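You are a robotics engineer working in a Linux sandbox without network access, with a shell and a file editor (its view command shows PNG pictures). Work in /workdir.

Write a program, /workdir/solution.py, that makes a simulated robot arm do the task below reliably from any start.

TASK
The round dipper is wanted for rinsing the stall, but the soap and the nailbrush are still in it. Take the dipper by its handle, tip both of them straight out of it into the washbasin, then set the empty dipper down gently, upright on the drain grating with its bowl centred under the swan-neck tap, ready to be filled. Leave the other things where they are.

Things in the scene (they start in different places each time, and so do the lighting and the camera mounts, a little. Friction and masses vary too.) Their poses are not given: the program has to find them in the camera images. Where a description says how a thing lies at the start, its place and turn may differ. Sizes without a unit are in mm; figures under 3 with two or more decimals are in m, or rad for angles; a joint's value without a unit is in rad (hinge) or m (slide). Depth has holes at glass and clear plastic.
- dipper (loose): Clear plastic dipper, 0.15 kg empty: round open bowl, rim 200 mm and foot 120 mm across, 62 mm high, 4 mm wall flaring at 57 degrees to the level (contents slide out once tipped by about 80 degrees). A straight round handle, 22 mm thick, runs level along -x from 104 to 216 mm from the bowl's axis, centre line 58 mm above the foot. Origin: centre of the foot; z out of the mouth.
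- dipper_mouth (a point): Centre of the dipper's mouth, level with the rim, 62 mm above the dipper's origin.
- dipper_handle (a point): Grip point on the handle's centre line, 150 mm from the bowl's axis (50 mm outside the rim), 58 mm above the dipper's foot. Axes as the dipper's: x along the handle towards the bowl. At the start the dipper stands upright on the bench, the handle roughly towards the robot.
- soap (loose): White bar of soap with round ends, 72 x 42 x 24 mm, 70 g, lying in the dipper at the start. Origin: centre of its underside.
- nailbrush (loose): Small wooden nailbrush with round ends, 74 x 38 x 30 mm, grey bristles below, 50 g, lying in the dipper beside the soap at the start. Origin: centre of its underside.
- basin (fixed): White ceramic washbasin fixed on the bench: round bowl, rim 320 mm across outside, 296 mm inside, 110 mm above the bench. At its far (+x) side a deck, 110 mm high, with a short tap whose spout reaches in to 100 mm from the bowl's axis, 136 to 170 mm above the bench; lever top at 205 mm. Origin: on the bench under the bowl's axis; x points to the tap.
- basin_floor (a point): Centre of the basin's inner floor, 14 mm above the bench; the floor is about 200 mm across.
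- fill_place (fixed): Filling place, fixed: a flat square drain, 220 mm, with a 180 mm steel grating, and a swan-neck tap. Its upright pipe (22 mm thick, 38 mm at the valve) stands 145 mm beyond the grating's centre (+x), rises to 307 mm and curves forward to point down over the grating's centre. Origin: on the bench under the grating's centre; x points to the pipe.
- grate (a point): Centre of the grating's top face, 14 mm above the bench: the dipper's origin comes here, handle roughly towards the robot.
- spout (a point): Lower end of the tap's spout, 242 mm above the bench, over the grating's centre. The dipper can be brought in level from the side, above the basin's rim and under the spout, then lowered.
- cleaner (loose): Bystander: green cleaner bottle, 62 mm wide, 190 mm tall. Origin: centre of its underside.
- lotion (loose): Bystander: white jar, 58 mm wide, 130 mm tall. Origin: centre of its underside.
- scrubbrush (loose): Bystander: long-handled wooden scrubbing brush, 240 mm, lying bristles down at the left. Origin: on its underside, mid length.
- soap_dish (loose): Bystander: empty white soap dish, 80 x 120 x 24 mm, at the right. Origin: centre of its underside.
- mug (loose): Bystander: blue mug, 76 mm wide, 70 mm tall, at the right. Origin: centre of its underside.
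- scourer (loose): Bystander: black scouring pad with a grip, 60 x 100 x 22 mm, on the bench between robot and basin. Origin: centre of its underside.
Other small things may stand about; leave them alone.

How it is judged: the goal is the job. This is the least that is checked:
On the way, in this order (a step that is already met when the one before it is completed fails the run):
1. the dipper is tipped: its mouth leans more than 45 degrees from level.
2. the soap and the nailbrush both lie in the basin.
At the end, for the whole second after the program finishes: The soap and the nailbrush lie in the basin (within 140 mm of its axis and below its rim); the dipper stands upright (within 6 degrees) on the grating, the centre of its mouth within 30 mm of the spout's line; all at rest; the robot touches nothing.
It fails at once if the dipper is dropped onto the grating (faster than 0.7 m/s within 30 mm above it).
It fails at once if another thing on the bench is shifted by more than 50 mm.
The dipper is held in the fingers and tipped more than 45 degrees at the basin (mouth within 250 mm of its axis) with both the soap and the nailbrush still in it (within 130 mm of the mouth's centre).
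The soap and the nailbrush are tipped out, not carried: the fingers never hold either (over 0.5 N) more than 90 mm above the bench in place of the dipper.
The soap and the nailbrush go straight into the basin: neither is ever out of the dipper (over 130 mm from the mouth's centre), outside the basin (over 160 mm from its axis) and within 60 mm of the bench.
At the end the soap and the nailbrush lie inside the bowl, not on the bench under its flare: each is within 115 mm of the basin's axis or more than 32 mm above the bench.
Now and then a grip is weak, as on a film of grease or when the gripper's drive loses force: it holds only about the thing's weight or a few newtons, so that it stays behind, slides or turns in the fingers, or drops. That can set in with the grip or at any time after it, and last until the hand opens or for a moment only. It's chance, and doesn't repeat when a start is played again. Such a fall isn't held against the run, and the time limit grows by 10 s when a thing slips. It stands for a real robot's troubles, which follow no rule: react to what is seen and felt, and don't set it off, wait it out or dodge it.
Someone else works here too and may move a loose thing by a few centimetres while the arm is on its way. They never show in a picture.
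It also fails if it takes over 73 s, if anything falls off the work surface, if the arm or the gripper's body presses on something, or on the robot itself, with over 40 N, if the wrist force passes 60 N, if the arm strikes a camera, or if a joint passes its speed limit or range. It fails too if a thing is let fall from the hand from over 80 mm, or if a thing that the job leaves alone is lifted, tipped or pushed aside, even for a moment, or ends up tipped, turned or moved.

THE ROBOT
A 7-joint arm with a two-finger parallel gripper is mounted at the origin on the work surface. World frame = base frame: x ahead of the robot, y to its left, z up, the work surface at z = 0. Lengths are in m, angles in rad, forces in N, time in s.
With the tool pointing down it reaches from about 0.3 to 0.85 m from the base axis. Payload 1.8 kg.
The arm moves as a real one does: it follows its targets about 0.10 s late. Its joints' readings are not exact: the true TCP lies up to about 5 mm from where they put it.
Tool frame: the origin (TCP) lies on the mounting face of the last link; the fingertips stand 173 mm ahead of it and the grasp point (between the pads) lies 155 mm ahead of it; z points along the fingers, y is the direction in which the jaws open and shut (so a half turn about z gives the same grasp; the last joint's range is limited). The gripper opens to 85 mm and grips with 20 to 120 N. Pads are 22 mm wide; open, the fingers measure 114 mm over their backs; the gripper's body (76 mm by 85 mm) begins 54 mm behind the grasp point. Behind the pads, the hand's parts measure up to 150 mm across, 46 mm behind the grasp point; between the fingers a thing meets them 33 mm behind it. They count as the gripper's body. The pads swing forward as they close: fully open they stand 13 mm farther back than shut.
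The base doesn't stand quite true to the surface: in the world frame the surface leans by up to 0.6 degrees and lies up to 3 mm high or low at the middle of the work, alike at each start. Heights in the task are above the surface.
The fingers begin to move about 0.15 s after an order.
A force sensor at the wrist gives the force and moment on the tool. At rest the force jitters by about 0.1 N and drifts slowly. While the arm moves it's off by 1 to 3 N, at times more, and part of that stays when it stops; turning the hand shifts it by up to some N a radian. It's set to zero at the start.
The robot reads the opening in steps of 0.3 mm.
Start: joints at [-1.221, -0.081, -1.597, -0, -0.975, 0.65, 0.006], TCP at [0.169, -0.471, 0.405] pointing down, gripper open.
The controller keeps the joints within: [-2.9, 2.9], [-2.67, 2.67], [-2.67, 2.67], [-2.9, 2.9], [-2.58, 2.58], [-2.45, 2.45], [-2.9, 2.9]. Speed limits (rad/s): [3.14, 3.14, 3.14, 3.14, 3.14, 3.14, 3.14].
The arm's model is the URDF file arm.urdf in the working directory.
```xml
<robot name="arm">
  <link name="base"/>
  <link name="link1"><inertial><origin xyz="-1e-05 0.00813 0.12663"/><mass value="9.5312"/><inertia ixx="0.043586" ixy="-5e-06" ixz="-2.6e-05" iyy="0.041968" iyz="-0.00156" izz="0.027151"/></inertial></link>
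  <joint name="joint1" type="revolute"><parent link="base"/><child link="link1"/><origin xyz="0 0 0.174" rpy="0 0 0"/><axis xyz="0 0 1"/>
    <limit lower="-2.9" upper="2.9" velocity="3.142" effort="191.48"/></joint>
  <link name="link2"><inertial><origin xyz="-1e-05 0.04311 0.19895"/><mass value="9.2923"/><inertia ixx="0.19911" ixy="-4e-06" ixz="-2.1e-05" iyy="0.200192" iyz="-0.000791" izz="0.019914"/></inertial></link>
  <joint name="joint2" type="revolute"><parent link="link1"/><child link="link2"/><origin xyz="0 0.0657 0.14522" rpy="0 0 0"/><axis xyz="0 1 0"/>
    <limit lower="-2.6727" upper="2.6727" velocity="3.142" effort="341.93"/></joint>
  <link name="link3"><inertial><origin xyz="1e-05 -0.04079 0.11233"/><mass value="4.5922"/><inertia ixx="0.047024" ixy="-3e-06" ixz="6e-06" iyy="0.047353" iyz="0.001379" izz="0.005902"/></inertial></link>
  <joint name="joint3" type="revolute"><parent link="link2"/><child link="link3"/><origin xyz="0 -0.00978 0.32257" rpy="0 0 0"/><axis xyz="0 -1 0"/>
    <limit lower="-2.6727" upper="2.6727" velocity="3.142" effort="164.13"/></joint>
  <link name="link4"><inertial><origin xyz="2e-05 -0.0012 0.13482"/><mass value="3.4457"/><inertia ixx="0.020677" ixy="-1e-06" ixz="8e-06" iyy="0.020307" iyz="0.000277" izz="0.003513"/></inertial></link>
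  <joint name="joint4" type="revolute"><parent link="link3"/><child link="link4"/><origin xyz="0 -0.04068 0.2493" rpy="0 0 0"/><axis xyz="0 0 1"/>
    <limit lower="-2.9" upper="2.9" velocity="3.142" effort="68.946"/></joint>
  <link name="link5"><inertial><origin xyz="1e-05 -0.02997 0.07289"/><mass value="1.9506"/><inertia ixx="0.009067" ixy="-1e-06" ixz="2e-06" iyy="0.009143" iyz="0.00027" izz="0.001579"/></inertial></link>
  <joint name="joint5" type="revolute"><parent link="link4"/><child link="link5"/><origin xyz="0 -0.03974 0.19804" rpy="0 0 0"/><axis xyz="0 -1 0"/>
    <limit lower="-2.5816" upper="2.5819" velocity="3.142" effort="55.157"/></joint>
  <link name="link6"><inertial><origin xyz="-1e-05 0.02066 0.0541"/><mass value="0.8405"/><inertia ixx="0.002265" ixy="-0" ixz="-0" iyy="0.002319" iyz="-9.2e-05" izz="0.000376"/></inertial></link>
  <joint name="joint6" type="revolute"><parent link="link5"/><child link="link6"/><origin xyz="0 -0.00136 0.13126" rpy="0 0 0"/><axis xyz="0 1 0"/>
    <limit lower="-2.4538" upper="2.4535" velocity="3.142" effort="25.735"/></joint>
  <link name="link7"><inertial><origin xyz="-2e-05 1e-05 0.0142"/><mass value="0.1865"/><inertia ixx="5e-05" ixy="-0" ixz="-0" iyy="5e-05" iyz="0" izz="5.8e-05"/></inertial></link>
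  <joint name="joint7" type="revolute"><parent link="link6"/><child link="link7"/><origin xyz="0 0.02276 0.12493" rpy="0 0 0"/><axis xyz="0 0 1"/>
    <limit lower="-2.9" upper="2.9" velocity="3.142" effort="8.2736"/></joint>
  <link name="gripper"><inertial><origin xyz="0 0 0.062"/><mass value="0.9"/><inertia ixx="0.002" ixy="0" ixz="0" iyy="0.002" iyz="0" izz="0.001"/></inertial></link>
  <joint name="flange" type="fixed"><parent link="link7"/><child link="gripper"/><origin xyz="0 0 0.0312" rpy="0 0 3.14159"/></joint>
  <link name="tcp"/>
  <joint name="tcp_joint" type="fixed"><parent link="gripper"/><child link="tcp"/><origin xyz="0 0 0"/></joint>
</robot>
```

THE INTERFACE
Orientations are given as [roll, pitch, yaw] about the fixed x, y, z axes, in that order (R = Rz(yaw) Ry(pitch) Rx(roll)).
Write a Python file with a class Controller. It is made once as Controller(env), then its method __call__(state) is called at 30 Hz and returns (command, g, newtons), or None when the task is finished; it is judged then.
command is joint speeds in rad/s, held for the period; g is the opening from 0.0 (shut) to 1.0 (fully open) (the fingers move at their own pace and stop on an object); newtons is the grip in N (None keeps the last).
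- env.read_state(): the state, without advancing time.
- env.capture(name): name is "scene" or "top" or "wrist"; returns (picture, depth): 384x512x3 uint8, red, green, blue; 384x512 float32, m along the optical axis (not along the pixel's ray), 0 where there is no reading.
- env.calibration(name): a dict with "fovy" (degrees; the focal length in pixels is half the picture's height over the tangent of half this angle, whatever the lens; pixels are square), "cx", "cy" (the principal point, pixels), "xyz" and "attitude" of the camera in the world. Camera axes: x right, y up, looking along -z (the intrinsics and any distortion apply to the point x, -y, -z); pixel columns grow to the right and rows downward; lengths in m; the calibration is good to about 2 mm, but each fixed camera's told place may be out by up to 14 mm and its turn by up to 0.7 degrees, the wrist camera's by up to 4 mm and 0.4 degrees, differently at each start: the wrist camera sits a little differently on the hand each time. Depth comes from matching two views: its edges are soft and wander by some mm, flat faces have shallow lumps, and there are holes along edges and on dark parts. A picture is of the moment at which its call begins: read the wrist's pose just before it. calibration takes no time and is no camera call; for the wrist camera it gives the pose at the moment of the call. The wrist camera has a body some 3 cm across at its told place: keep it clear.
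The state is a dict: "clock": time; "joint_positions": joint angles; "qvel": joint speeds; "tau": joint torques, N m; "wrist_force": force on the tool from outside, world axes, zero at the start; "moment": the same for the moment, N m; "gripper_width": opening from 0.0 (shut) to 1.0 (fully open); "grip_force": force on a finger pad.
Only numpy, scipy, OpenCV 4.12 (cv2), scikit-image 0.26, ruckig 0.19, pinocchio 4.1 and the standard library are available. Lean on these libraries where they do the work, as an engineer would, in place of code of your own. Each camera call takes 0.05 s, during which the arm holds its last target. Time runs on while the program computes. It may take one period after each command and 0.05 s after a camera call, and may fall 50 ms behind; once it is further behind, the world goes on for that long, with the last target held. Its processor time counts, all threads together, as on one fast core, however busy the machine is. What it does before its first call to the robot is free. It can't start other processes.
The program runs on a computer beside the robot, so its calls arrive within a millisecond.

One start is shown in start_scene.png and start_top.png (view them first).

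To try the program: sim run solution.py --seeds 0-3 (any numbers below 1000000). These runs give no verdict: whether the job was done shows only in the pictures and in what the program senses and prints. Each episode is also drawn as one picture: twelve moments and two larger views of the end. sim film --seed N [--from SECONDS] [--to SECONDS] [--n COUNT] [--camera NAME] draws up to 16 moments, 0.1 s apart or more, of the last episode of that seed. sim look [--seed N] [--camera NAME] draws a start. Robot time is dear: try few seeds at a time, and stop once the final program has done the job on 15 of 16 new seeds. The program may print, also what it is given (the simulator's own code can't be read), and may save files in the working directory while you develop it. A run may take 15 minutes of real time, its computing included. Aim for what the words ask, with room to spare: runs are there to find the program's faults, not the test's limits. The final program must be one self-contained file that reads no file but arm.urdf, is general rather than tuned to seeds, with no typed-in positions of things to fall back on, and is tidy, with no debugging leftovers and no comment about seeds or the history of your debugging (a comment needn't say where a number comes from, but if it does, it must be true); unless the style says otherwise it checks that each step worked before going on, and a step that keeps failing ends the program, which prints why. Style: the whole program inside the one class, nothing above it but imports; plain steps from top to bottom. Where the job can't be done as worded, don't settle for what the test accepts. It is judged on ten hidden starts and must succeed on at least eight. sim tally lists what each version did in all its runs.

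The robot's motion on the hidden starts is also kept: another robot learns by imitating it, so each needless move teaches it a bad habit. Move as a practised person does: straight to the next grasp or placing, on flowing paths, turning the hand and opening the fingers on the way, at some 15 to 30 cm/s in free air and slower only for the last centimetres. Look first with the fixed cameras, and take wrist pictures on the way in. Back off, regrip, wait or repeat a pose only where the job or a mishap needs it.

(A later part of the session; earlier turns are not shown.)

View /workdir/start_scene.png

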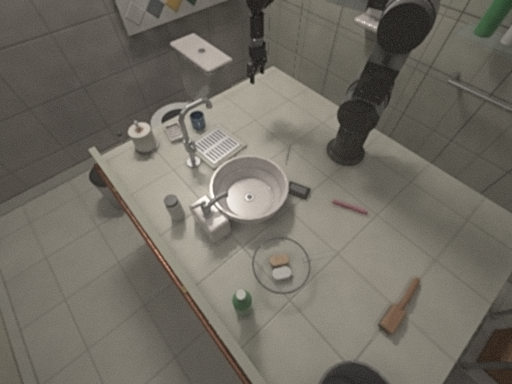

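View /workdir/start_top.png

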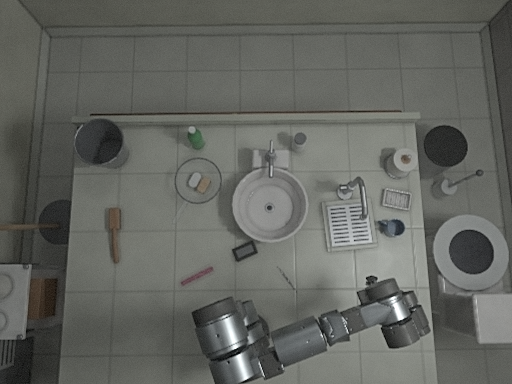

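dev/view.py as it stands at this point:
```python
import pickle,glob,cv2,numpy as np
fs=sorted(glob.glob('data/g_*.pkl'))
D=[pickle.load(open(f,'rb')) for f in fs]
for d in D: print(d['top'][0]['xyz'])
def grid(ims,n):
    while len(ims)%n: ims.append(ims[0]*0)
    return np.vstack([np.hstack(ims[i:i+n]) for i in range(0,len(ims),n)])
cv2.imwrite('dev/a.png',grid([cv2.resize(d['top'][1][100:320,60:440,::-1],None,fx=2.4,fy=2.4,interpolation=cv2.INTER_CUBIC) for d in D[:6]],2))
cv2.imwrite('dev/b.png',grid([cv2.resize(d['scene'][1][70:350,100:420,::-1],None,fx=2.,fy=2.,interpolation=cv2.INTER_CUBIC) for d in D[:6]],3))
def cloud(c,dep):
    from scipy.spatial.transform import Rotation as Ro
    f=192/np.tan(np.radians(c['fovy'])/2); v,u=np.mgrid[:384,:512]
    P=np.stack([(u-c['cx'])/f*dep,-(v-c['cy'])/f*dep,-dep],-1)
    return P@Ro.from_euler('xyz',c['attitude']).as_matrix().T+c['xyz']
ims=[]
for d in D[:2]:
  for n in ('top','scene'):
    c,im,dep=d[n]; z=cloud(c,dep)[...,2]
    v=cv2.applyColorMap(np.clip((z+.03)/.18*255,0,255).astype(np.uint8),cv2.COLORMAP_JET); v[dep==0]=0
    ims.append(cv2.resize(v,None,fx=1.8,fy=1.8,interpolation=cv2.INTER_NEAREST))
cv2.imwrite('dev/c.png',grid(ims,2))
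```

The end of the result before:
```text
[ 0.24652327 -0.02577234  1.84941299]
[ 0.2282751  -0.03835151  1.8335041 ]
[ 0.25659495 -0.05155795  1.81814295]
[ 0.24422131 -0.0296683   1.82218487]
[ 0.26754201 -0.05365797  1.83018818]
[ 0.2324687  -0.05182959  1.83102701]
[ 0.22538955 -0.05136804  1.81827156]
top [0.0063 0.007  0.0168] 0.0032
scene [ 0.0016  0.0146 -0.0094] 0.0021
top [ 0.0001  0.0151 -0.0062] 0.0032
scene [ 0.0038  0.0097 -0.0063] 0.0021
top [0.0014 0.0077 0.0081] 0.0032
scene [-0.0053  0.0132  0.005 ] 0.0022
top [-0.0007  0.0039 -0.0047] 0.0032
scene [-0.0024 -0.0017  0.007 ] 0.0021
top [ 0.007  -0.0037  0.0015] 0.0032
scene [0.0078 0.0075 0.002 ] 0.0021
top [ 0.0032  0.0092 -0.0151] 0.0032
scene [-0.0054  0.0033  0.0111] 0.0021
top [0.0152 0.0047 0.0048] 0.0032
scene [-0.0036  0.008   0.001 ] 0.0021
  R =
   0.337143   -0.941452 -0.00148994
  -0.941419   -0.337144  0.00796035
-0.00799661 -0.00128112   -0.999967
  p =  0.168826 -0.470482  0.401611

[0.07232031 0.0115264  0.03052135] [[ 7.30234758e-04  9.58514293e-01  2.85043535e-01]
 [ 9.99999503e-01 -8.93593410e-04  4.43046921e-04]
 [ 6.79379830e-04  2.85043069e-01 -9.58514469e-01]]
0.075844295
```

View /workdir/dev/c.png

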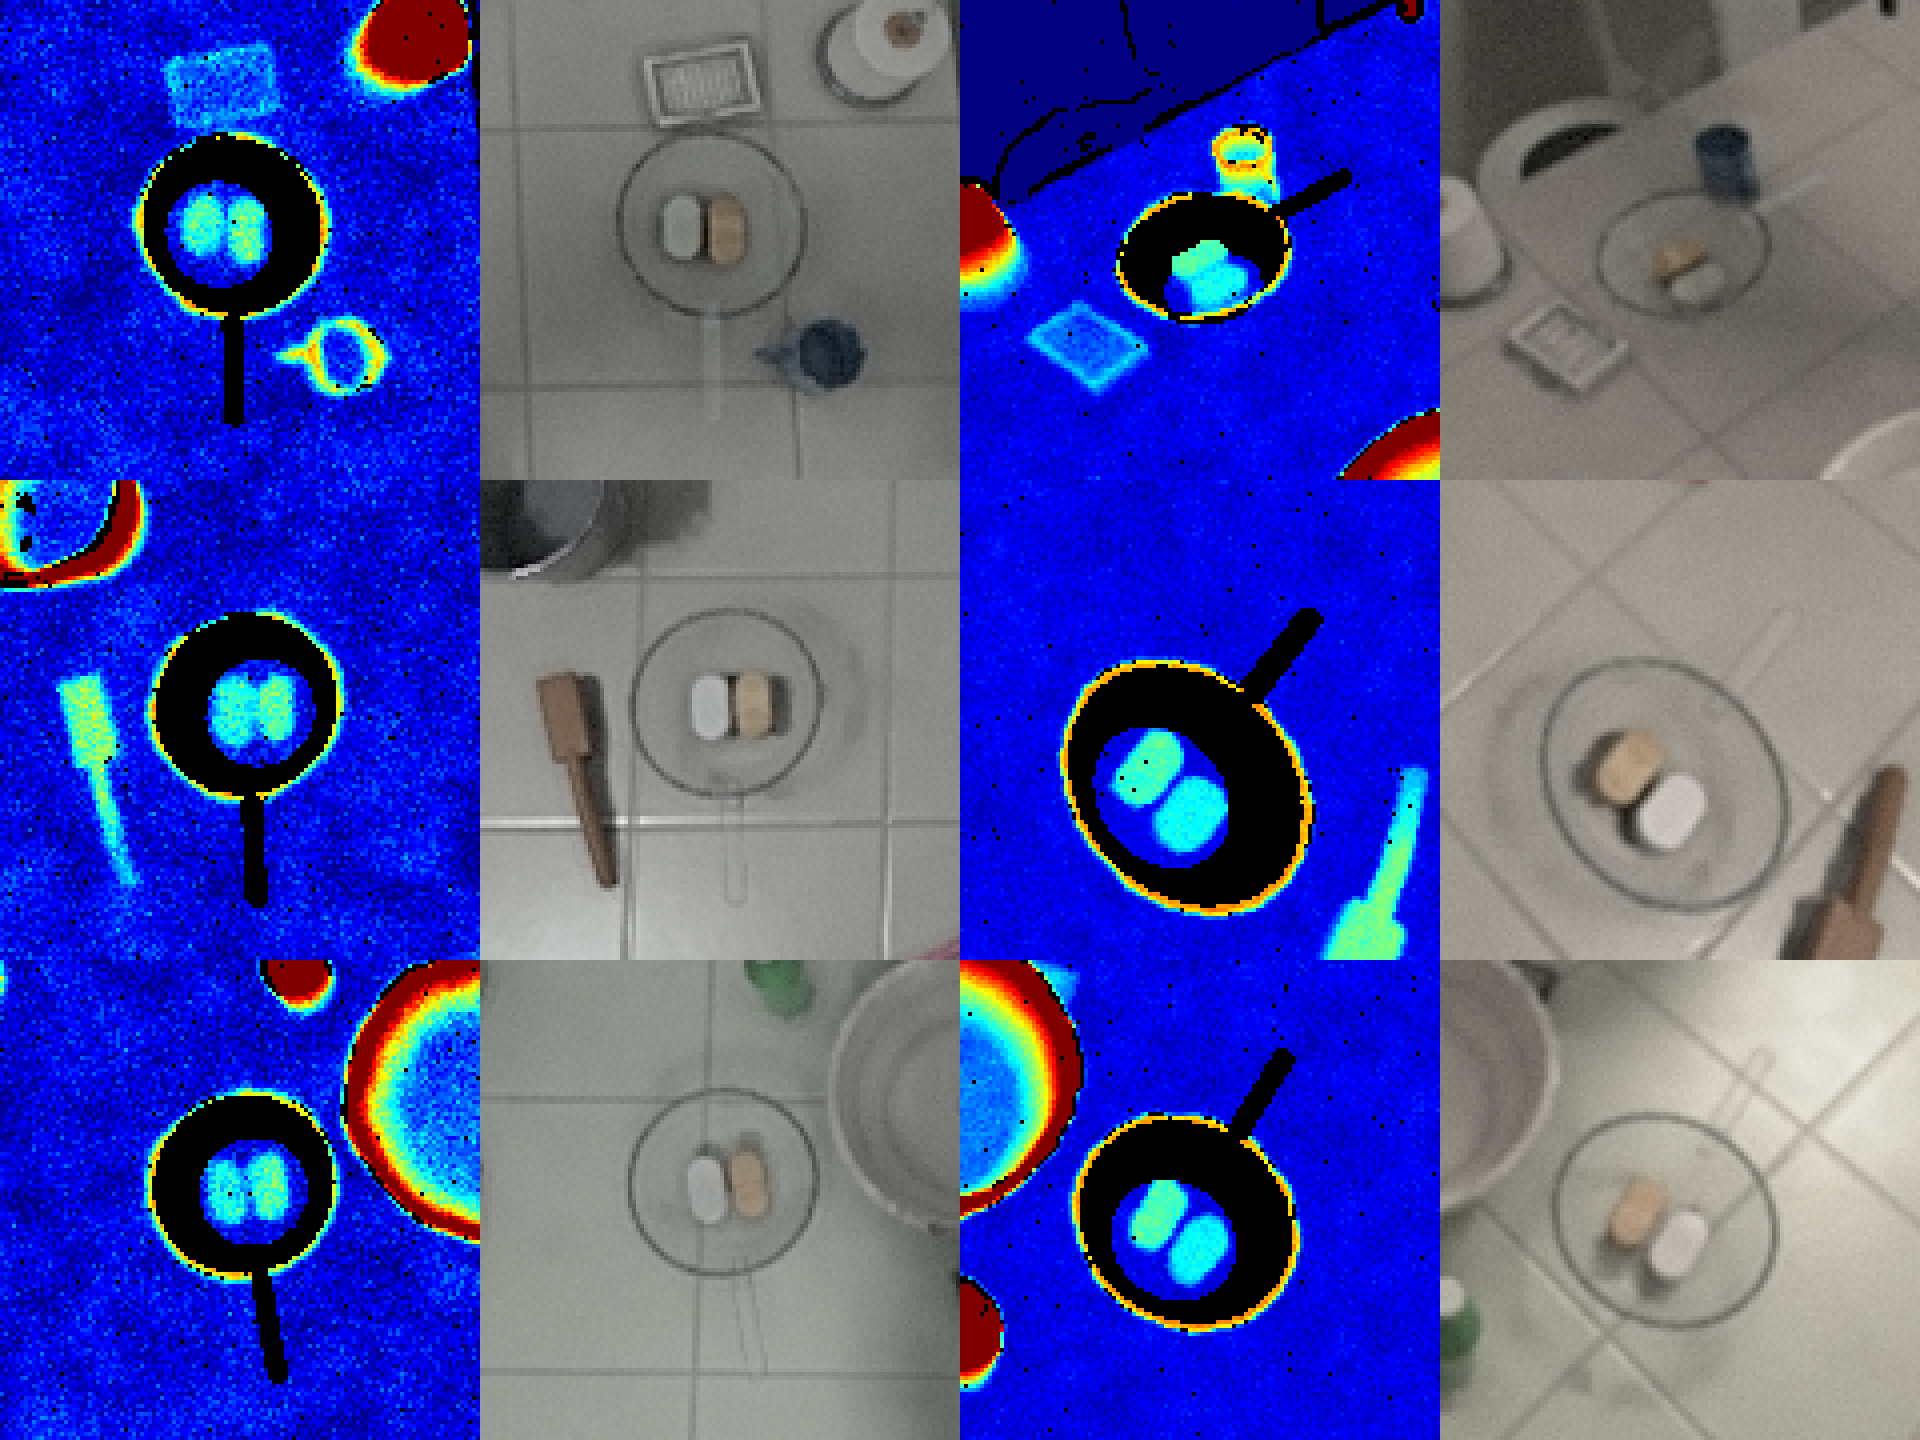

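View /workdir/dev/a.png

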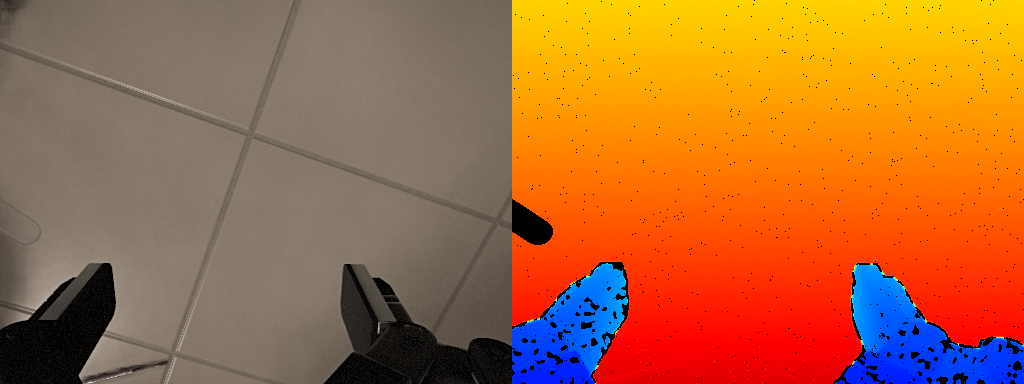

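```bash
cd /workdir; cat > dev/kin.py <<'E'
import numpy as np, pinocchio as pin
np.set_printoptions(precision=2,suppress=True,linewidth=200)
m=pin.buildModelFromUrdf('arm.urdf'); da=m.createData(); F=m.getFrameId('tcp')
q0=np.array([-1.221,-0.081,-1.597,0,-0.975,0.65,0.006])
def ik(q,T,n=6):
    for i in range(n):
        J=pin.computeFrameJacobian(m,da,q,F,pin.LOCAL_WORLD_ALIGNED); pin.framesForwardKinematics(m,da,q); C=da.oMf[F]
        e=np.r_[T.translation-C.translation,pin.log3(T.rotation@C.rotation.T)]
        Jp=J.T@np.linalg.inv(J@J.T+1e-5*np.eye(6))
        q=q+Jp@e+(np.eye(7)-Jp@J)@(0.003*(q0-q)*[0,1,3,0,1,1,0])
    return q
def tool(p,al):
    R=pin.exp3(np.array([p[3],p[4],0]))@pin.exp3(np.array([0,0,p[5]]))
    z=np.array([np.sin(al),0,-np.cos(al)]); x=np.array([np.cos(al),0,np.sin(al)])
    return pin.SE3(R,np.array(p[:3]))*pin.SE3(np.c_[x,np.cross(z,x),z],np.array([-.15,0,-.004])-.155*z)
for al in (20,30):
 al=np.radians(al)
 for s in (1,-1):
  for phi,yaw in ((90,0),(70,0),(70,30),(55,30),(55,45)):
    q=q0.copy(); pin.framesForwardKinematics(m,da,q); A=da.oMf[F].copy()
    p0=np.array([.56,0,.21,0,0,0]); B=tool(p0,al)
    for t in np.linspace(0,1,50): q=ik(q,pin.SE3.Interpolate(A,B,t))
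    ph=np.radians(phi)*s; yw=-s*np.radians(yaw); a=ph+yw; th=np.radians(105)
    p1=np.array([.56,0,.19,-np.sin(a)*th,np.cos(a)*th,yw]); qa=q.copy(); Q=[]
    for t in np.linspace(0,1,50): q=ik(q,tool(p0+(p1-p0)*t,al)); Q.append(q)
    pin.framesForwardKinematics(m,da,q)
    print(round(np.degrees(al)),s,phi,yaw,qa,q,'rate',abs(np.diff(Q,axis=0)).max(0)*50,'tcp',da.oMf[F].translation,'j6',da.oMi[6].translation,'j5',da.oMi[5].translation)
E
python3 dev/kin.py
```

```text
20 1 90 0 [ 0.01 -0.7  -2.17 -0.   -1.15  0.17  0.01] [ 0.99  0.68 -1.97 -1.1  -1.22  0.86  1.04] rate [2.89 1.79 0.42 2.83 0.14 0.81 2.77] tcp [0.36 0.14 0.15] j6 [0.32 0.29 0.12] j5 [0.24 0.37 0.19]
20 1 70 0 [ 0.01 -0.7  -2.17 -0.   -1.15  0.17  0.01] [ 0.87  0.74 -1.54 -1.   -1.2   1.1   0.45] rate [2.66 1.63 0.75 2.59 0.13 1.06 2.53] tcp [0.43 0.21 0.22] j6 [0.45 0.37 0.21] j5 [0.38 0.44 0.29]
20 1 70 30 [ 0.01 -0.7  -2.17 -0.   -1.15  0.17  0.01] [ 0.65  1.08 -0.94 -0.92 -0.95  1.71  0.35] rate [2.35 2.09 1.71 2.09 0.48 1.72 2.79] tcp [0.56 0.25 0.22] j6 [0.65 0.37 0.22] j5 [0.57 0.42 0.31]
20 1 55 30 [ 0.01 -0.7  -2.17 -0.   -1.15  0.17  0.01] [ 0.48  1.2  -0.62 -0.89 -0.68  2.14  0.07] rate [1.72 2.18 2.05 2.14 1.2  2.26 2.19] tcp [0.64 0.22 0.27] j6 [0.77 0.31 0.27] j5 [0.66 0.33 0.35]
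20 1 55 45 [ 0.01 -0.7  -2.17 -0.   -1.15  0.17  0.01] [ 0.34  1.38 -0.37 -0.77 -0.34  2.62  0.16] rate [1.31 2.31 2.31 3.52 2.62 3.05 3.07] tcp [0.7  0.19 0.27] j6 [0.84 0.25 0.27] j5 [0.72 0.24 0.33]
20 -1 90 0 [ 0.01 -0.7  -2.17 -0.   -1.15  0.17  0.01] [-1.03  0.67 -1.92  1.1  -1.23  0.89 -0.98] rate [2.9  1.79 0.42 2.83 0.2  0.84 2.77] tcp [ 0.36 -0.14  0.15] j6 [ 0.29 -0.27  0.1 ] j5 [ 0.21 -0.35  0.17]
20 -1 70 0 [ 0.01 -0.7  -2.17 -0.   -1.15  0.17  0.01] [-0.89  0.72 -1.5   1.02 -1.21  1.14 -0.4 ] rate [2.69 1.62 0.86 2.62 0.17 1.11 2.56] tcp [ 0.43 -0.21  0.22] j6 [ 0.42 -0.36  0.18] j5 [ 0.34 -0.43  0.26]
20 -1 70 30 [ 0.01 -0.7  -2.17 -0.   -1.15  0.17  0.01] [-0.66  1.07 -0.91  0.97 -0.95  1.74 -0.29] rate [2.41 2.07 1.8  2.14 0.49 1.74 2.85] tcp [ 0.56 -0.25  0.22] j6 [ 0.62 -0.38  0.18] j5 [ 0.53 -0.42  0.27]
20 -1 55 30 [ 0.01 -0.7  -2.17 -0.   -1.15  0.17  0.01] [-0.49  1.19 -0.6   0.95 -0.68  2.18  0.01] rate [1.78 2.17 2.09 2.43 1.27 2.29 2.26] tcp [ 0.64 -0.22  0.27] j6 [ 0.75 -0.33  0.24] j5 [ 0.64 -0.35  0.31]
20 -1 55 45 [ 0.01 -0.7  -2.17 -0.   -1.15  0.17  0.01] [-0.34  1.37 -0.36  0.86 -0.32  2.67 -0.06] rate [1.38 2.31 2.31 4.31 3.04 3.46 3.89] tcp [ 0.7  -0.19  0.27] j6 [ 0.83 -0.27  0.24] j5 [ 0.71 -0.26  0.29]
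30 1 90 0 [ 0.02 -0.91 -2.32 -0.01 -1.2   0.01  0.02] [ 1.08  0.59 -2.14 -1.15 -1.21  0.77  1.06] rate [3.73 1.92 0.43 3.73 0.13 0.95 3.65] tcp [0.33 0.13 0.16] j6 [0.27 0.27 0.13] j5 [0.18 0.35 0.19]
30 1 70 0 [ 0.02 -0.91 -2.32 -0.01 -1.2   0.01  0.02] [ 0.94  0.61 -1.68 -1.02 -1.23  0.95  0.45] rate [3.41 1.73 0.77 3.39 0.1  1.15 3.29] tcp [0.41 0.21 0.23] j6 [0.4  0.37 0.24] j5 [0.32 0.44 0.31]
30 1 70 30 [ 0.02 -0.91 -2.32 -0.01 -1.2   0.01  0.02] [ 0.72  0.99 -1.04 -0.93 -1.01  1.53  0.34] rate [3.22 2.27 1.75 2.99 0.41 1.7  3.72] tcp [0.53 0.26 0.23] j6 [0.61 0.4  0.24] j5 [0.52 0.44 0.33]
30 1 55 30 [ 0.02 -0.91 -2.32 -0.01 -1.2   0.01  0.02] [ 0.54  1.12 -0.68 -0.87 -0.77  1.94  0.08] rate [2.41 2.36 2.1  2.18 1.07 2.18 2.93] tcp [0.63 0.24 0.28] j6 [0.74 0.34 0.31] j5 [0.64 0.36 0.39]
30 1 55 45 [ 0.02 -0.91 -2.32 -0.01 -1.2   0.01  0.02] [ 0.4   1.31 -0.41 -0.79 -0.46  2.39  0.14] rate [2.   2.5  2.39 2.69 2.1  2.95 2.86] tcp [0.68 0.21 0.28] j6 [0.82 0.29 0.31] j5 [0.7  0.28 0.36]
30 -1 90 0 [ 0.02 -0.91 -2.32 -0.01 -1.2   0.01  0.02] [-1.13  0.58 -2.09  1.14 -1.23  0.8  -1.  ] rate [3.76 1.93 0.43 3.74 0.23 1.02 3.66] tcp [ 0.33 -0.13  0.16] j6 [ 0.24 -0.24  0.11] j5 [ 0.15 -0.32  0.18]
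30 -1 70 0 [ 0.02 -0.91 -2.32 -0.01 -1.2   0.01  0.02] [-0.97  0.6  -1.63  1.03 -1.24  0.99 -0.4 ] rate [3.47 1.72 0.92 3.45 0.15 1.23 3.35] tcp [ 0.41 -0.21  0.23] j6 [ 0.37 -0.36  0.21] j5 [ 0.29 -0.43  0.28]
30 -1 70 30 [ 0.02 -0.91 -2.32 -0.01 -1.2   0.01  0.02] [-0.73  0.98 -1.    0.97 -1.02  1.56 -0.28] rate [3.33 2.25 1.89 3.1  0.42 1.76 3.84] tcp [ 0.53 -0.26  0.23] j6 [ 0.58 -0.41  0.21] j5 [ 0.49 -0.45  0.29]
30 -1 55 30 [ 0.02 -0.91 -2.32 -0.01 -1.2   0.01  0.02] [-0.55  1.11 -0.66  0.92 -0.78  1.97 -0.02] rate [2.53 2.35 2.19 2.3  1.09 2.2  3.07] tcp [ 0.63 -0.24  0.28] j6 [ 0.72 -0.36  0.27] j5 [ 0.61 -0.38  0.35]
30 -1 55 45 [ 0.02 -0.91 -2.32 -0.01 -1.2   0.01  0.02] [-0.41  1.3  -0.39  0.86 -0.47  2.42 -0.06] rate [2.13 2.49 2.39 3.11 2.21 2.98 3.01] tcp [ 0.68 -0.21  0.28] j6 [ 0.81 -0.31  0.27] j5 [ 0.69 -0.31  0.33]
```

```bash
cd /workdir; cat > solution.py <<'E'
from types import SimpleNamespace

import cv2
import numpy as np
import pinocchio as pin
from scipy.optimize import least_squares
from scipy.spatial.transform import Rotation


class Controller:
    DT = 1 / 30
    RIM_RADIUS, FOOT_RADIUS, DIPPER_HEIGHT = 0.100, 0.060, 0.062
    BASIN_RADIUS, BASIN_HEIGHT, BASIN_FLOOR = 0.153, 0.110, 0.014
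    DRAIN_SIDE, GRATE_HEIGHT = 0.220, 0.014
    GRIP = np.array([-0.150, 0, -0.004, 0, np.radians(-28), 0])
    HAND_TO_TCP = pin.SE3(np.diag([1.0, -1.0, -1.0]), np.array([0, 0, 0.155]))
    CARRY_HEIGHT, POUR_HEIGHT = 0.205, 0.182
    OPEN, NEWTONS = 0.048 / 0.085, 100

    def __init__(self, env):
        self.env = env
        self.model = pin.buildModelFromUrdf("arm.urdf")
        self.data = self.model.createData()
        self.tcp = self.model.getFrameId("tcp")
        self.rng = np.random.default_rng(0)
        self.fix = {name: pin.SE3.Identity() for name in ("top", "scene", "wrist")}
        self.moves = []
        self.opening = 1.0
        self.steps = self.job()

    def __call__(self, state):
        self.state = state
        try:
            next(self.steps)
        except StopIteration:
            return None
        except RuntimeError as why:
            print("Stopped:", why)
            return None
        return self.servo(), self.opening, self.NEWTONS

    def job(self):
        self.q = self.state["joint_positions"].copy()
        self.rest = self.q.copy()
        dipper = self.survey()
        self.p = np.r_[dipper, self.vector(self.pose(dipper).inverse() * self.hand(self.q))]
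        self.opening = self.OPEN
        up = np.array([0, 0, 1.0, 0, 0, 0])
        above = self.GRIP + 0.14 * up
        a, b = self.hand(self.q).translation, (self.pose(dipper) * self.pose(above)).translation
        mid = (a + b) / 2
        if np.hypot(*mid[:2]) < 0.38:
            mid[:2] *= 0.38 / np.hypot(*mid[:2])
            yield from self.glide(hand=np.r_[self.pose(dipper).actInv(mid), (self.p[9:] + above[3:]) / 2])
        yield from self.glide(hand=above)
        for height in (0.05, 0):
            seen = self.find_dipper(self.look("wrist"))
            print('wrist', seen)
            if seen is not None:
                seen[3:5] = 0
                self.add_move(np.r_[seen, self.goal()[6:]], 0.3, 0.3)
            yield from self.glide(hand=self.GRIP + height * up, speed=0.18 if height else 0.12, ramp=0.4)
        yield from self.settle()
        self.opening = 0
        yield
        dipper = self.goal()[:6]
        shifts = {}
        for name in ("top", "scene"):
            seen = self.find_dipper(self.look(name))
            print(name, seen)
            if seen is not None: shifts[name] = dipper[:3] - seen[:3]
        for name in shifts: print(name, shifts[name], self.places[name][0] + shifts[name], self.places[name][1][:3] + shifts[name])
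        basin = np.mean([self.places[n][0] + shifts[n] for n in shifts], 0)
        grate = np.mean([self.places[n][1][:3] + shifts[n] for n in shifts], 0)
        for _ in range(15):
            yield
        print('held', self.find_dipper(self.look("wrist")))
        side = np.sign(dipper[1] - basin[1])
        yield from self.glide(dipper=np.r_[dipper[:2], self.CARRY_HEIGHT, 0, 0, dipper[5]], speed=0.2)
        print('held', self.find_dipper(self.look("wrist")))
        over = np.r_[basin[0] - 0.035, basin[1] - 0.015 * side, self.CARRY_HEIGHT, 0, 0, 0]
        yield from self.glide(dipper=over)
        way = side * np.radians(62)
        tipped = np.r_[over[:2], self.POUR_HEIGHT, np.radians(105) * np.array([-np.sin(way), np.cos(way)]), 0]
        yield from self.glide(dipper=tipped, turn=0.85)
        yield from self.settle()
        for n in ("wrist", "top", "scene"): self.look(n)
        yield from self.glide(dipper=over, turn=1.0)
        yaw = 0.5 * np.arctan2(grate[1], grate[0])
        yield from self.glide(dipper=np.r_[grate[0] - 0.02, grate[1], self.CARRY_HEIGHT, 0, 0, yaw])
        for n in ("wrist", "top"): print(n, self.find_dipper(self.look(n)))
        down = np.r_[grate[:2], grate[2] + self.DIPPER_HEIGHT, 0, 0, yaw]
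        yield from self.glide(dipper=down + 0.018 * up, speed=0.18, ramp=0.4)
        self.add_move(np.r_[down - 0.012 * up, self.goal()[6:]], 1.0, 0.2)
        zero = self.state["wrist_force"][2]
        while self.moves and self.state["wrist_force"][2] - zero < 4:
            yield
        self.moves = []
        print('down', self.p[:3] - down[:3])
        self.opening = self.OPEN
        for _ in range(15):
            yield
        yield from self.glide(hand=self.GRIP + [-0.05, 0, 0.09, 0, 0, 0])
        yield from self.settle()
        for n in ("wrist", "top", "scene"): print(n, self.find_dipper(self.look(n)))

    # ---- motion

    @staticmethod
    def pose(v):
        tilt, yaw = pin.exp3(np.array([v[3], v[4], 0.0])), pin.exp3(np.array([0.0, 0.0, v[5]]))
        return pin.SE3(tilt @ yaw, np.array(v[:3], float))

    @staticmethod
    def vector(pose):
        z = pose.rotation[:, 2]
        tilt = np.array([-z[1], z[0], 0]) * np.arccos(np.clip(z[2], -1, 1)) / max(np.hypot(*z[:2]), 1e-9)
        rest = pin.exp3(-tilt) @ pose.rotation
        return np.r_[pose.translation, tilt[:2], np.arctan2(rest[1, 0], rest[0, 0])]

    def hand(self, q):
        pin.framesForwardKinematics(self.model, self.data, q)
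        return self.data.oMf[self.tcp] * self.HAND_TO_TCP.inverse()

    def goal(self):
        return self.p + sum(move.sum(axis=0) for move in self.moves)

    def add_move(self, target, seconds, ramp):
        window = np.hanning(round(ramp / self.DT) + 2)[1:-1]
        profile = np.convolve(np.ones(max(round(seconds / self.DT), 1)), window)
        self.moves.append(np.outer(profile / profile.sum(), target - self.goal()))

    def glide(self, dipper=None, hand=None, speed=0.27, turn=1.1, ramp=0.6):
        start = self.goal()
        target = np.r_[start[:6] if dipper is None else dipper, start[6:] if hand is None else hand]
        legs = np.linalg.norm((target - start).reshape(4, 3), axis=1)
        seconds = max(legs[::2].sum() / speed, legs[1::2].sum() / turn, 0.2)
        self.add_move(target, seconds, ramp)
        for _ in range(round(seconds / self.DT)):
            yield

    def settle(self):
        while self.moves or np.abs(self.state["qvel"]).max() > 0.04:
            yield

    def servo(self):
        self.p = self.p + sum(move[0] for move in self.moves)
        self.moves = [move[1:] for move in self.moves if len(move) > 1]
        want = self.pose(self.p[:6]) * self.pose(self.p[6:]) * self.HAND_TO_TCP
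        q = self.q.copy()
        for _ in range(2):
            jac = pin.computeFrameJacobian(self.model, self.data, q, self.tcp, pin.LOCAL_WORLD_ALIGNED)
            now = self.hand(q) * self.HAND_TO_TCP
            error = np.r_[want.translation - now.translation, pin.log3(want.rotation @ now.rotation.T)]
            inverse = jac.T @ np.linalg.inv(jac @ jac.T + 1e-4 * np.eye(6))
            step = inverse @ error
            ease = 0.2 * np.linalg.norm(step) * (self.rest - q) * [0, 1, 3, 0, 1, 1, 0]
            q += step + ease - inverse @ jac @ ease
        speeds = (np.clip(q, self.model.lowerPositionLimit + 0.05, self.model.upperPositionLimit - 0.05) - self.q) / self.DT
        speeds /= max(1, np.abs(speeds).max() / 2.4)
        self.q += speeds * self.DT
        return speeds

    # ---- perception

    def look(self, name):
        lens = self.env.calibration(name)
        hand = self.hand(self.env.read_state()["joint_positions"])
        _, depth = self.env.capture(name)
        camera = self.fix[name] * pin.SE3(Rotation.from_euler("xyz", lens["attitude"]).as_matrix(), np.array(lens["xyz"]))
        focal = depth.shape[0] / 2 / np.tan(np.radians(lens["fovy"]) / 2)
        v, u = np.indices(depth.shape, dtype=np.float32)
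        rays = cv2.merge([(u - np.float32(lens["cx"])) / np.float32(focal), (np.float32(lens["cy"]) - v) / np.float32(focal), -np.ones_like(u)])
        rays = cv2.transform(rays, camera.rotation)
        points = rays * depth[..., None] + camera.translation.astype(np.float32)
        return SimpleNamespace(name=name, eye=camera.translation, rays=rays, points=points, valid=depth > 0, hand=hand)

    def survey(self):
        self.places, dippers = {}, []
        for name in ("top", "scene"):
            view = self.look(name)
            self.level(view)
            basin = self.find_basin(view)
            self.places[name] = basin, self.find_grate(view, basin)
            dippers.append(self.find_dipper(view))
            print(name, self.places[name], dippers[-1])
        dipper = np.mean([d for d in dippers if d is not None], 0)
        dipper[2:5] = self.DIPPER_HEIGHT, 0, 0
        return dipper

    @staticmethod
    def in_reach(points):
        return (points[..., 0] > 0.15) & (np.hypot(points[..., 0], points[..., 1]) < 0.95)

    def level(self, view):
        points = view.points[view.valid & self.in_reach(view.points)][::5].astype(float)
        terms = np.c_[points[:, :2] - [0.55, 0], np.ones(len(points))]
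        plane = np.zeros(3)
        for band in (0.04, 0.015, 0.008, 0.006):
            near = np.abs(terms @ plane - points[:, 2]) < band
            plane = np.linalg.lstsq(terms[near], points[near, 2], rcond=None)[0]
        fix = self.pose([0.55, 0, 0, 0, 0, 0]) * self.pose([0.55, 0, plane[2], plane[1], -plane[0], 0]).inverse()
        self.fix[view.name] = fix
        view.eye = fix.act(view.eye)
        view.rays = cv2.transform(view.rays, fix.rotation)
        view.points = cv2.transform(view.points, fix.homogeneous[:3])

    def fit_ring(self, points, radius, band):
        if len(points) < 30:
            return None
        points = self.rng.permutation(points.astype(float))[:400]
        a, b, c = points[self.rng.integers(len(points), size=(3, 4000))]
        a, b = a - c, b - c
        normals = np.cross(a, b)
        area = (normals ** 2).sum(1, keepdims=True) + 1e-15
        arms = np.cross((a * a).sum(1, keepdims=True) * b - (b * b).sum(1, keepdims=True) * a, normals) / (2 * area)
        fits = np.flatnonzero(np.abs(np.linalg.norm(arms, axis=1) / radius - 1) < 0.08)[:200]
        if not len(fits):
            return None
        centres, normals = (c + arms)[fits], (normals / np.sqrt(area))[fits]

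        def misses(points, centre, normal):
            along = ((points - centre) * normal).sum(-1)
            return np.array([along, np.sqrt(np.abs(((points - centre) ** 2).sum(-1) - along ** 2)) - radius])

        best = np.minimum(np.hypot(*misses(points, centres[:, None], normals[:, None])), band).sum(1).argmin()
        centre, normal = centres[best], normals[best]
        for _ in range(2):
            near = points[np.hypot(*misses(points, centre, normal)) < band]
            if len(near) < 25:
                return None
            x = least_squares(lambda x: np.r_[misses(near, x[:3], x[3:]).ravel(), x[3:] @ x[3:] - 1],
                              np.r_[centre, normal], method="lm", max_nfev=60).x
            centre, normal = x[:3], x[3:] / np.linalg.norm(x[3:])
        return centre, normal, near

    def find_basin(self, view):
        high = np.abs(view.points[..., 2] - self.BASIN_HEIGHT) < 0.010
        ring = self.fit_ring(view.points[view.valid & high & self.in_reach(view.points)], self.BASIN_RADIUS, 0.012)
        return None if ring is None else np.r_[ring[0][:2], 0]

    def find_grate(self, view, basin):
        cell, corner = 0.004, np.array([0.1, -1.0])
        points = view.points[view.valid & self.in_reach(view.points)]
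        points = points[(np.hypot(*(points[:, :2] - basin[:2]).T) > 0.165) & (np.abs(points[:, 2]) < 0.025)]
        rows, columns = np.round((points[:, :2] - corner) / cell).astype(int).T
        raised = np.zeros((225, 500), np.float32)
        raised[rows, columns] = np.clip(points[:, 2] / self.GRATE_HEIGHT * 2 - 1, -1, 1)
        x, y = np.mgrid[-45:46, -45:46] * cell
        best = (0, None)
        for yaw in np.radians(np.arange(-42, 43, 3)):
            out = np.maximum(np.abs(x * np.cos(yaw) + y * np.sin(yaw)), np.abs(y * np.cos(yaw) - x * np.sin(yaw)))
            square = np.clip((self.DRAIN_SIDE / 2 - out) / cell, -1, 1) * (out < self.DRAIN_SIDE / 2 + 0.015)
            _, score, _, at = cv2.minMaxLoc(cv2.filter2D(raised, -1, square.astype(np.float32)))
            if score > best[0]:
                best = (score, np.r_[corner + cell * np.array(at[::-1]), self.GRATE_HEIGHT, 0, 0, yaw])
        return best[1]

    def find_dipper(self, view):
        close = view.name == "wrist"
        size = 9 if close else 3
        holes = cv2.morphologyEx((~view.valid).astype(np.uint8), cv2.MORPH_OPEN, np.ones((size, size), np.uint8))
        wide = cv2.morphologyEx(holes, cv2.MORPH_OPEN, np.ones((3 * size - 2,) * 2, np.uint8))
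        border = cv2.dilate(wide, np.ones((size + 4,) * 2, np.uint8)).astype(bool) & view.valid
        points = view.points[border]
        points = points[self.in_reach(points) & (points[:, 2] > 0.04) & (points[:, 2] < 0.35)]
        ring = self.fit_ring(points, self.RIM_RADIUS, 0.005 if close else 0.010)
        if ring is None:
            return None
        centre, normal, _ = ring
        normal = normal * np.sign(normal[2])
        frame = pin.SE3(pin.Quaternion.FromTwoVectors(np.array([0, 0, 1.0]), normal).matrix(), centre)
        rays, eye = view.rays[holes > 0] @ frame.rotation, frame.actInv(view.eye)
        flat = eye[:2] + rays[:, :2] * (self.GRIP[2] - eye[2]) / rays[:, 2:]
        flat = flat[np.abs(np.hypot(*flat.T) - 0.165) < 0.04]
        if len(flat) < 20:
            return None
        angles = np.arctan2(-flat[:, 1], -flat[:, 0])
        counts, edges = np.histogram(angles, 90, (-np.pi, np.pi))
        yaw = edges[np.convolve(counts, [1, 1, 1], "same").argmax()] + np.pi / 90
        for _ in range(3):
            yaw = angles[np.abs(angles - yaw) < 0.11].mean()
        return np.r_[self.vector(frame)[:5], yaw]
E
cat > dev/log.py <<'E'
import numpy as np, pickle, time, os
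np.set_printoptions(precision=4,suppress=True,linewidth=200)
_ns={}
exec(open('/workdir/solution.py').read(),_ns)
class Env:
    def __init__(s,e): s.e=e; s.pics=[]
    def read_state(s): return s.e.read_state()
    def calibration(s,n): return s.e.calibration(n)
    def capture(s,n):
        st=s.e.read_state(); c=s.e.calibration(n); r=s.e.capture(n); s.pics.append((n,st,c)+tuple(r)); return r
class Controller(_ns['Controller']):
    def __init__(s,env):
        super().__init__(Env(env)); s.log=[]
    def __call__(s,st):
        t=time.process_time(); r=super().__call__(st)
        s.log.append(dict(st,cmd=r,q=s.q.copy(),p=s.p.copy(),cpu=time.process_time()-t))
        if r is None:
            tag='%05d'%(int(abs(s.env.pics[0][2]['xyz'][0])*1e5))
            print('tag',tag); pickle.dump((s.log,s.env.pics),open('/workdir/data/r_%s.pkl'%tag,'wb'))
        return r
E
cat > dev/off.py <<'E'
import pickle,glob,numpy as np,sys,time
sys.path.insert(0,'.'); np.set_printoptions(precision=4,suppress=True,linewidth=200)
from solution import Controller
class E:
    def __init__(s,d): s.d=d
    def read_state(s): return s.d['state']
    def calibration(s,n): return s.d[n][0]
    def capture(s,n): return s.d[n][1:]
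for f in sorted(glob.glob('data/g_*.pkl')):
    c=Controller(E(pickle.load(open(f,'rb')))); t=time.process_time(); print(c.survey(),time.process_time()-t)
E
python3 dev/off.py
```

```text
top (array([ 0.5426, -0.1244,  0.    ]), array([ 0.516 ,  0.24  ,  0.014 ,  0.    ,  0.    , -0.1047])) [ 0.5266 -0.4168  0.0518 -0.0731 -0.0233 -0.3245]
scene (array([ 0.5288, -0.1079,  0.    ]), array([ 0.492 ,  0.252 ,  0.014 ,  0.    ,  0.    , -0.1047])) [ 0.5111 -0.4036  0.0593  0.0044  0.0178 -0.3436]
[ 0.5189 -0.4102  0.062   0.      0.     -0.334 ] 0.383098645
top (array([0.5551, 0.0796, 0.    ]), array([0.524, 0.384, 0.014, 0.   , 0.   , 0.   ])) [ 0.5084 -0.4543  0.0477 -0.0376 -0.0368 -0.0341]
scene (array([0.5781, 0.0563, 0.    ]), array([0.548, 0.356, 0.014, 0.   , 0.   , 0.   ])) [ 0.5291 -0.4766  0.0584  0.0067  0.0078 -0.0561]
[ 0.5187 -0.4654  0.062   0.      0.     -0.0451] 0.35829939600000005
top (array([0.5668, 0.1025, 0.    ]), array([0.54 , 0.48 , 0.014, 0.   , 0.   , 0.   ])) [ 0.5448 -0.2235  0.0506  0.0064  0.0394 -0.3626]
scene (array([0.5506, 0.1047, 0.    ]), array([0.516 , 0.484 , 0.014 , 0.    , 0.    , 0.0524])) [ 0.525  -0.2252  0.0586  0.0199  0.0062 -0.3725]
[ 0.5349 -0.2244  0.062   0.      0.     -0.3675] 0.33630619900000003
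top (array([ 0.5775, -0.0129,  0.    ]), array([ 0.48  , -0.38  ,  0.014 ,  0.    ,  0.    , -0.1047])) [0.5164 0.4419 0.0474 0.0468 0.0108 0.0721]
scene (array([ 0.5853, -0.015 ,  0.    ]), array([ 0.488 , -0.388 ,  0.014 ,  0.    ,  0.    , -0.1047])) [ 0.5135  0.435   0.0593  0.0093 -0.0088  0.0903]
[0.5149 0.4384 0.062  0.     0.     0.0812] 0.3656846119999999
top (array([ 0.6149, -0.0061,  0.    ]), array([ 0.6  , -0.344,  0.014,  0.   ,  0.   ,  0.   ])) [ 0.5214  0.2699  0.052  -0.0195  0.0285  0.2238]
scene (array([0.633 , 0.0092, 0.    ]), array([ 0.616, -0.328,  0.014,  0.   ,  0.   ,  0.   ])) [ 0.5314  0.2778  0.0593  0.0071 -0.0189  0.2197]
[0.5264 0.2738 0.062  0.     0.     0.2217] 0.3700513439999997
top (array([0.5497, 0.0549, 0.    ]), array([0.532, 0.4  , 0.014, 0.   , 0.   , 0.   ])) [ 0.5411 -0.2901  0.0492  0.0027  0.046  -0.2783]
scene (array([0.5499, 0.0509, 0.    ]), array([ 0.52  ,  0.396 ,  0.014 ,  0.    ,  0.    , -0.0524])) [ 0.5399 -0.2951  0.0577  0.0162  0.0101 -0.2673]
[ 0.5405 -0.2926  0.062   0.      0.     -0.2728] 0.3782020720000001
top (array([ 0.5876, -0.0073,  0.    ]), array([0.568 , 0.32  , 0.014 , 0.    , 0.    , 0.1047])) [ 0.6053 -0.2996  0.049   0.0084 -0.0176  0.0193]
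scene (array([0.5697, 0.0076, 0.    ]), array([0.556 , 0.332 , 0.014 , 0.    , 0.    , 0.0524])) [ 0.5793 -0.2915  0.0573  0.0237 -0.0065 -0.002 ]
[ 0.5923 -0.2956  0.062   0.      0.      0.0086] 0.37990738299999993
```

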